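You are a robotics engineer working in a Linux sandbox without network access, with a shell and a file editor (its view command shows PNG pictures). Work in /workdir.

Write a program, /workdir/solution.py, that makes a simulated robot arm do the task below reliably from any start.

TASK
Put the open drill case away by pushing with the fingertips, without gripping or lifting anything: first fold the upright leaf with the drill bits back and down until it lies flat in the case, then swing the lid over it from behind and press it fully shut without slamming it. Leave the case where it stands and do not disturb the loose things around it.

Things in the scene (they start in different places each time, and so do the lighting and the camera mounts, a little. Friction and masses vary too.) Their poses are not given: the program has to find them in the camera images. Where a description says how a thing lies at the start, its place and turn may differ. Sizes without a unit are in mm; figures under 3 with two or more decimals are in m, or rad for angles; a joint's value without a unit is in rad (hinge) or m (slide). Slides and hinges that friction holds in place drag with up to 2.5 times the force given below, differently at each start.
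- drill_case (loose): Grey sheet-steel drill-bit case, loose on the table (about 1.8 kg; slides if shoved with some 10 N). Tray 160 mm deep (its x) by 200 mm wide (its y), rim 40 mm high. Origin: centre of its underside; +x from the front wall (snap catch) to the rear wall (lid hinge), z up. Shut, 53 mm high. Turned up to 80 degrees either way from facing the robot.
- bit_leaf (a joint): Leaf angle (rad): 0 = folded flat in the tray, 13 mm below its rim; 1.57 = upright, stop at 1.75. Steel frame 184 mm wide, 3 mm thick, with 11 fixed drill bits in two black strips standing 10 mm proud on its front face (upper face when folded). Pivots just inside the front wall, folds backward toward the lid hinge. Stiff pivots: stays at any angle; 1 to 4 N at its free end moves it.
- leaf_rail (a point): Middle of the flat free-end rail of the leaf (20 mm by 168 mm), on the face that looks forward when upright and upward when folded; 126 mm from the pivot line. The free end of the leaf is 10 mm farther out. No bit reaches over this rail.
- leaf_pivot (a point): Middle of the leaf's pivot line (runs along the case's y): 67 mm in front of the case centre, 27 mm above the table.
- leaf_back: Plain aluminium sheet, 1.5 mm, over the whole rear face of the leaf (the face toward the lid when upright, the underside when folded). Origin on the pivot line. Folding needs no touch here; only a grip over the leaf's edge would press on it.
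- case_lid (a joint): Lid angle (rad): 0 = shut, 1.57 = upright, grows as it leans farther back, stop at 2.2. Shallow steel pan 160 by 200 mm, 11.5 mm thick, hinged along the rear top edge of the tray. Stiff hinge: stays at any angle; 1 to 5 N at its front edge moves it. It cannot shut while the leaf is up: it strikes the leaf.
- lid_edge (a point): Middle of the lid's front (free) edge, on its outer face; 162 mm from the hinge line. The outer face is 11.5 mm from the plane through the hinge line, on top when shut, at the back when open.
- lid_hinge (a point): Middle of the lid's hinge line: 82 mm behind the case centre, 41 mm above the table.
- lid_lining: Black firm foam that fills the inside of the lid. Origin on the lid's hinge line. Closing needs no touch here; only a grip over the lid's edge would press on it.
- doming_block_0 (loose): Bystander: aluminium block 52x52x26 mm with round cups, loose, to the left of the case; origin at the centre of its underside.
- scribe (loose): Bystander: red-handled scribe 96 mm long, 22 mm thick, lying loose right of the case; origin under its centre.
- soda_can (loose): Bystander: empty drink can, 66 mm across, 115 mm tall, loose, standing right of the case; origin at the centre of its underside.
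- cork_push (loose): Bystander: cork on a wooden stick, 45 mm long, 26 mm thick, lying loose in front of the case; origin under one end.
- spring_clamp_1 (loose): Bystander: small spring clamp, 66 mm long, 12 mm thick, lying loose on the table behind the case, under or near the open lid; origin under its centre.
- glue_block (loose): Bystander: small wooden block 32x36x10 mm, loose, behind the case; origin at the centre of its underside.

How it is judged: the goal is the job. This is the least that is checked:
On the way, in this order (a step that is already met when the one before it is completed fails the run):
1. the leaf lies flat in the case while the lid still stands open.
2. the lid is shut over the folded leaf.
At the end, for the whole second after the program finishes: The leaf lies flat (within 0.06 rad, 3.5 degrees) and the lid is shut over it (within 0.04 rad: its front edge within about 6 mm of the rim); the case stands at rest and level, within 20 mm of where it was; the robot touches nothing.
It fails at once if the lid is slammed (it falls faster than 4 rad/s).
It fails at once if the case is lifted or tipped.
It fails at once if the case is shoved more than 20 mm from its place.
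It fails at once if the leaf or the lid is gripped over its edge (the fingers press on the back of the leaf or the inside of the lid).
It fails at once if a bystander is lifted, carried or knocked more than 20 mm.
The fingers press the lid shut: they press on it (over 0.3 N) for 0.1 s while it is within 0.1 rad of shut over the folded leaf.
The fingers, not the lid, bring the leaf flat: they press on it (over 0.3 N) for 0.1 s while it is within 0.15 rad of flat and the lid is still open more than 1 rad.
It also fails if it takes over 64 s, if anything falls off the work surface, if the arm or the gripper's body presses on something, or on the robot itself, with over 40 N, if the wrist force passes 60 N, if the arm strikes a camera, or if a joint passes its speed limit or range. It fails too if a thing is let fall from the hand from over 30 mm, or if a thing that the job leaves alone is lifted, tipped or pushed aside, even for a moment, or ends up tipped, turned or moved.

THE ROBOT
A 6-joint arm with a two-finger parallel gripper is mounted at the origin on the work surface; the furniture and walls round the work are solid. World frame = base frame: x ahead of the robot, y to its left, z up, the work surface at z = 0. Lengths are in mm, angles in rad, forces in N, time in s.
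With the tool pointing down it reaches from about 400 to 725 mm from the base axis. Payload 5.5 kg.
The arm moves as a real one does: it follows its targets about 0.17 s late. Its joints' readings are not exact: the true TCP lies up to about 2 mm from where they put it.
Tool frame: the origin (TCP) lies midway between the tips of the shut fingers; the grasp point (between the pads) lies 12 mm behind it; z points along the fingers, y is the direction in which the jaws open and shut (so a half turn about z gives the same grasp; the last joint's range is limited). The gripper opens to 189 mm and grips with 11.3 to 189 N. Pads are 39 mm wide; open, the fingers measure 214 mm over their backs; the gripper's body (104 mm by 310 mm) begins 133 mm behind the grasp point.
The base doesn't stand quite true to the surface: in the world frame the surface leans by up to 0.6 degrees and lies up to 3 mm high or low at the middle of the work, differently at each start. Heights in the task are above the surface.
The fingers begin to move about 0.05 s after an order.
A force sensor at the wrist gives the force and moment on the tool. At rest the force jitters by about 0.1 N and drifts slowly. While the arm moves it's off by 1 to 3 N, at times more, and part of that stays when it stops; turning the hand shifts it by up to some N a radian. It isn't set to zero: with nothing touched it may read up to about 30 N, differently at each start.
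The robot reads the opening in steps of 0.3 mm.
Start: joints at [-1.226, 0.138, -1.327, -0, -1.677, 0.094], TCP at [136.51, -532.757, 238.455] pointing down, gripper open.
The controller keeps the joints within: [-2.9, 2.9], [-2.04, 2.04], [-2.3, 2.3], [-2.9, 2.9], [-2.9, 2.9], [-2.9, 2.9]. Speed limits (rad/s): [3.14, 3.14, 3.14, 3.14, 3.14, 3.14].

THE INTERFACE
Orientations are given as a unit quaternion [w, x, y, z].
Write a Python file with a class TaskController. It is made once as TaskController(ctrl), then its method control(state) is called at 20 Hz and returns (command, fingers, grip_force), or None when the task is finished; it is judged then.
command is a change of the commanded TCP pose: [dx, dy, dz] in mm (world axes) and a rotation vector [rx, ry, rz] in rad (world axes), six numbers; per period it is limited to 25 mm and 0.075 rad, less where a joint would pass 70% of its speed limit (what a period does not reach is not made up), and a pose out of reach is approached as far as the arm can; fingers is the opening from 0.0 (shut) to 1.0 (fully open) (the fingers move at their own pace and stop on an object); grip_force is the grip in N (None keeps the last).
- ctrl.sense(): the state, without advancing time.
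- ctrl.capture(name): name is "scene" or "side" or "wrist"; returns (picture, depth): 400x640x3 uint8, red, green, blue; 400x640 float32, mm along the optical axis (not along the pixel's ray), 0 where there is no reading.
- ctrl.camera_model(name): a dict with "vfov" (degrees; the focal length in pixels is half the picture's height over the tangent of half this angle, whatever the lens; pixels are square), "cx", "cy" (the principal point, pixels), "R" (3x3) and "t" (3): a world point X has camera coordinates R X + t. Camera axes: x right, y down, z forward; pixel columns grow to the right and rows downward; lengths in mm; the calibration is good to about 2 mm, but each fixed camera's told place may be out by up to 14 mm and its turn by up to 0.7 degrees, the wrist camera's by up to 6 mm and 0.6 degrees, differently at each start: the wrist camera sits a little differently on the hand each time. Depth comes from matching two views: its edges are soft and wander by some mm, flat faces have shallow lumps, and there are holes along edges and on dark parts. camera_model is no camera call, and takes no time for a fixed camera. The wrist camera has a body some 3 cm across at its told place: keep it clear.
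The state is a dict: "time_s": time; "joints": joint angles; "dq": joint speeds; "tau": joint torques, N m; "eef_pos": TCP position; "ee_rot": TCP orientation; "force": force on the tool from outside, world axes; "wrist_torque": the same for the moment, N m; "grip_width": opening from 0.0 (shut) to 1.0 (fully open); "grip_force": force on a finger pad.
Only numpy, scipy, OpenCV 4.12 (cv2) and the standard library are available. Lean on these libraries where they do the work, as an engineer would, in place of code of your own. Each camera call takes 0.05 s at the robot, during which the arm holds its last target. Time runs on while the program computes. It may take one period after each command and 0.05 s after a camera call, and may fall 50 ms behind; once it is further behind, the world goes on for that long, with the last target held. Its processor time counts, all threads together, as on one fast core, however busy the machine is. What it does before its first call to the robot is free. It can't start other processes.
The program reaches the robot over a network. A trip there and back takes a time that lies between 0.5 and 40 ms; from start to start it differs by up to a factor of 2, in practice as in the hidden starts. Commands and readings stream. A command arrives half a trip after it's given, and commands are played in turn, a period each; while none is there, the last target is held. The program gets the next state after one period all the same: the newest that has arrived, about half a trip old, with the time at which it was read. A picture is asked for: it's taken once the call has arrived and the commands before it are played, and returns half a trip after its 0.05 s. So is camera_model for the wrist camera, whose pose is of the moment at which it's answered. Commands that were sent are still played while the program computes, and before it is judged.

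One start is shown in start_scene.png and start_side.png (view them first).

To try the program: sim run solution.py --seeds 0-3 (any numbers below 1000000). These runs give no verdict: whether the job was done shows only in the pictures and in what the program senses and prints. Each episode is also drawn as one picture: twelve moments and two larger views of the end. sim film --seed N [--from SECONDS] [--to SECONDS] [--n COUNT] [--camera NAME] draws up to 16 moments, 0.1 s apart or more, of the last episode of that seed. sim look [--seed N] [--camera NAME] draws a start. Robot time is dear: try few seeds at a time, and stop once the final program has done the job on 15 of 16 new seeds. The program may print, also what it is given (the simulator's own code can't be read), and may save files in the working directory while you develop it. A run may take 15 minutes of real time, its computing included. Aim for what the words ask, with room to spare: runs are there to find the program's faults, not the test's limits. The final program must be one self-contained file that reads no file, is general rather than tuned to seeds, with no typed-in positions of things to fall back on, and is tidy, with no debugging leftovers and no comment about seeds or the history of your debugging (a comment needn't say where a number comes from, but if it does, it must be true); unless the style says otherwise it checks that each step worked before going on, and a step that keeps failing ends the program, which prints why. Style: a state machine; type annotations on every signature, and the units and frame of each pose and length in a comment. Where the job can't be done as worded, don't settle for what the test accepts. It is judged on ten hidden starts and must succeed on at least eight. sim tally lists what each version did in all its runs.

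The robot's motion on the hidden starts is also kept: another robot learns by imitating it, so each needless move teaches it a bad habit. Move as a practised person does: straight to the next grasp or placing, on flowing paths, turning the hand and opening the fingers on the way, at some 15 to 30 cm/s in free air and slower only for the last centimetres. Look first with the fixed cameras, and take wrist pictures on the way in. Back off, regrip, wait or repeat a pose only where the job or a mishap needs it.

View /workdir/start_scene.png

View /workdir/start_side.png

```bash
cd /workdir; ls -la; sim --help; sim run --help; sim film --help; sim look --help; python3 -V; nproc
```

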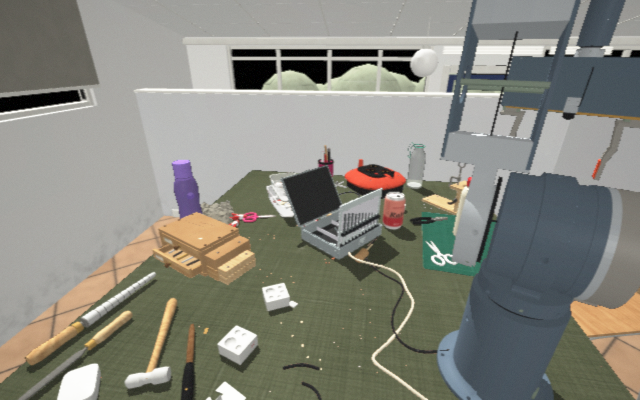

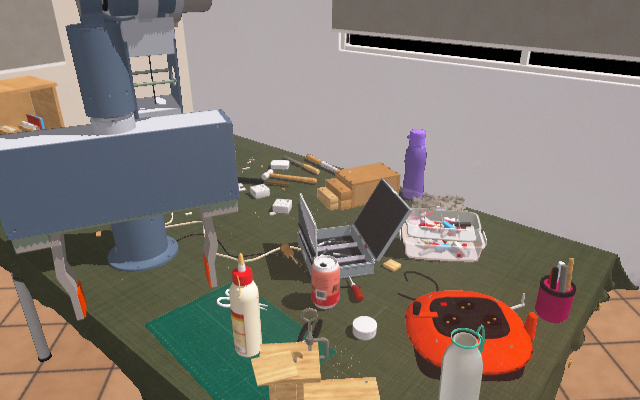

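```text
total 752
drwxr-xr-x  3 agent agent   4096 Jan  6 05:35 .
drwxr-xr-x 23 root  root    4096 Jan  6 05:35 ..
drwxr-xr-x  2 agent agent   4096 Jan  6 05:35 pics
-rw-r--r--  1 agent agent 377899 Jan  1  1970 start_scene.png
-rw-r--r--  1 agent agent 374074 Jan  1  1970 start_side.png
usage: sim [-h] {run,look,film,tally} ...

positional arguments:
  {run,look,film,tally}

options:
  -h, --help            show this help message and exit
usage: sim run [-h] [--seeds SEEDS] [--film] program

positional arguments:
  program

options:
  -h, --help     show this help message and exit
  --seeds SEEDS
  --film
usage: sim film [-h] [--seed SEED] [--from START] [--to STOP] [--n N]
                [--camera CAMERA]

options:
  -h, --help       show this help message and exit
  --seed SEED
  --from START
  --to STOP
  --n N
  --camera CAMERA
usage: sim look [-h] [--seed SEED] [--camera CAMERA]

options:
  -h, --help       show this help message and exit
  --seed SEED
  --camera CAMERA
Python 3.13.15
4
```

```bash
cd /workdir; mkdir -p dev data; cat > dev/grab.py <<'E'
import numpy as np, pickle, time, os
class TaskController:
    def __init__(self, ctrl):
        self.c=ctrl
    def control(self, s):
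        d={'state':s}
        for n in ('scene','side','wrist'):
            d[n]=(self.c.capture(n), self.c.camera_model(n))
        k=len(os.listdir('/workdir/data'))
        pickle.dump(d,open(f'/workdir/data/s{k}.pkl','wb'))
        print(k, s, [d[n][1] for n in ('scene','side','wrist')])
        return None
E
sim run dev/grab.py --seeds 0-0; ls data pics; sim tally
```

```text
seed 0: ran (1.56 s)
  peaks (forces smoothed over 0.04 s; joint_speed as a share of its limit): {'wrist_N': 0.05, 'joint_speed': 0.0}
  printed:
    0 {'time_s': 0.0, 'joints': array([-1.22642106e+00,  1.37976898e-01, -1.32776699e+00,  1.17521555e-04,
           -1.67670096e+00,  9.35424805e-02]), 'dq': array([ 4.37730796e-04, -3.93815247e-04, -1.05184173e-03, -4.18189999e-04,
           -1.01827558e-03, -6.38187403e-05]), 'tau': array([-1.11570475e-01, -5.36848858e+01,  4.42586049e+01, -3.31364330e+00,
            1.39984140e-02,  4.66789241e-03]), 'eef_pos': array([ 136.50418329, -532.61028112,  238.05418037]), 'ee_rot': array([-2.77965215e-04,  7.90007129e-01, -6.13097505e-01, -3.28191336e-04]), 'force': array([ 2.8235333 ,  5.3935132 , -9.03200894]), 'wrist_torque': array([ 0.18555692, -0.00901627,  0.05348666]), 'grip_force': 0.0, 'grip_width': 0.9995014849384812} [{'vfov': 65.85435841152294, 'cx': 321.13314451039935, 'cy': 202.4816067876886, 'R': array([[-0.63879583, -0.76874942, -0.0310518 ],
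           [-0.31071134,  0.29468854, -0.9036687 ],
           [ 0.7038454 , -0.56761166, -0.42710498]]), 't': array([290.83880898, 293.24455669, 550.2934692 ])}, {'vfov': 44.496823825640135, 'cx': 329.51547765019535, 'cy': 198.69088517141503, 'R': array([[ 0.97893048, -0.2021743 , -0.02864721],
           [-0.11077451, -0.40795919, -0.9062551 ],
           [ 0.17153459,  0.89033413, -0.42175944]]), 't': array([-518.53076606,  165.4389563 , 1310.19644523])}, {'vfov': 50.253045255360995, 'cx': 322.50598063288714, 'cy': 195.68991291608353, 'R': array([[-9.68815497e-01, -2.47783180e-01, -1.67741418e-04],
           [-2.41010031e-01,  9.42175310e-01,  2.32851562e-01],
           [-5.75386586e-02,  2.25630629e-01, -9.72512273e-01]]), 't': array([-16.45134956, 505.21476173, 617.00454778])}]
1 run
data:
s0.pkl

pics:
version 1, dev/grab.py: 1 runs, on seeds 0; peak wrist force 0 N, highest fall 0 mm, largest shift of a thing to be left alone 0 mm
The program as it stands hasn't run.
```

```bash
cd /workdir; sim run dev/grab.py --seeds 1-7 | grep -E "^seed"; ls data pics; sim look --seed 1; sim look --seed 1 --camera wrist; python3 -c "import matplotlib; print(matplotlib.__version__)"
cat > dev/v.py <<'E'
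import pickle,cv2,numpy as np
rows=[]
for k in range(8):
    d=pickle.load(open(f'data/s{k}.pkl','rb'))
    r=[]
    for n in ('scene','side'):
        m=d[n][1]; print(k,n,np.round(-m['R'].T@m['t']),m['vfov'])
        r.append(d[n][0][0][:,:,::-1])
    rows.append(np.hstack(r))
cv2.imwrite('pics/a.png',np.vstack(rows[:4]));cv2.imwrite('pics/b.png',np.vstack(rows[4:]))
E
python3 dev/v.py
```

```text
seed 1: ran (1.52 s)
seed 2: ran (1.52 s)
seed 3: ran (1.51 s)
seed 4: ran (1.51 s)
seed 5: ran (1.53 s)
seed 6: ran (1.51 s)
seed 7: ran (1.51 s)
data:
s0.pkl
s1.pkl
s2.pkl
s3.pkl
s4.pkl
s5.pkl
s6.pkl
s7.pkl

pics:
picture: /workdir/pics/look_1.png
picture: /workdir/pics/look_2.png
0 scene [-110.  450.  509.] 65.85435841152294
0 side [  301. -1204.   688.] 44.496823825640135
1 scene [-119.  455.  506.] 65.85435841152294
1 side [  325. -1201.   703.] 44.496823825640135
2 scene [-87. 473. 503.] 65.85435841152294
2 side [  325. -1195.   718.] 44.496823825640135
3 scene [-111.  471.  502.] 65.85435841152294
3 side [  294. -1197.   702.] 44.496823825640135
4 scene [-97. 481. 533.] 65.85435841152294
4 side [  312. -1196.   723.] 44.496823825640135
5 scene [-100.  481.  505.] 65.85435841152294
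5 side [  326. -1213.   695.] 44.496823825640135
6 scene [-87. 486. 536.] 65.85435841152294
6 side [  306. -1199.   724.] 44.496823825640135
7 scene [-129.  462.  498.] 65.85435841152294
7 side [  298. -1220.   681.] 44.496823825640135
Traceback (most recent call last):
  File "<string>", line 1, in <module>
    import matplotlib; print(matplotlib.__version__)
    ^^^^^^^^^^^^^^^^^
ModuleNotFoundError: No module named 'matplotlib'
```

View /workdir/pics/a.png

View /workdir/pics/b.png

View /workdir/pics/look_2.png

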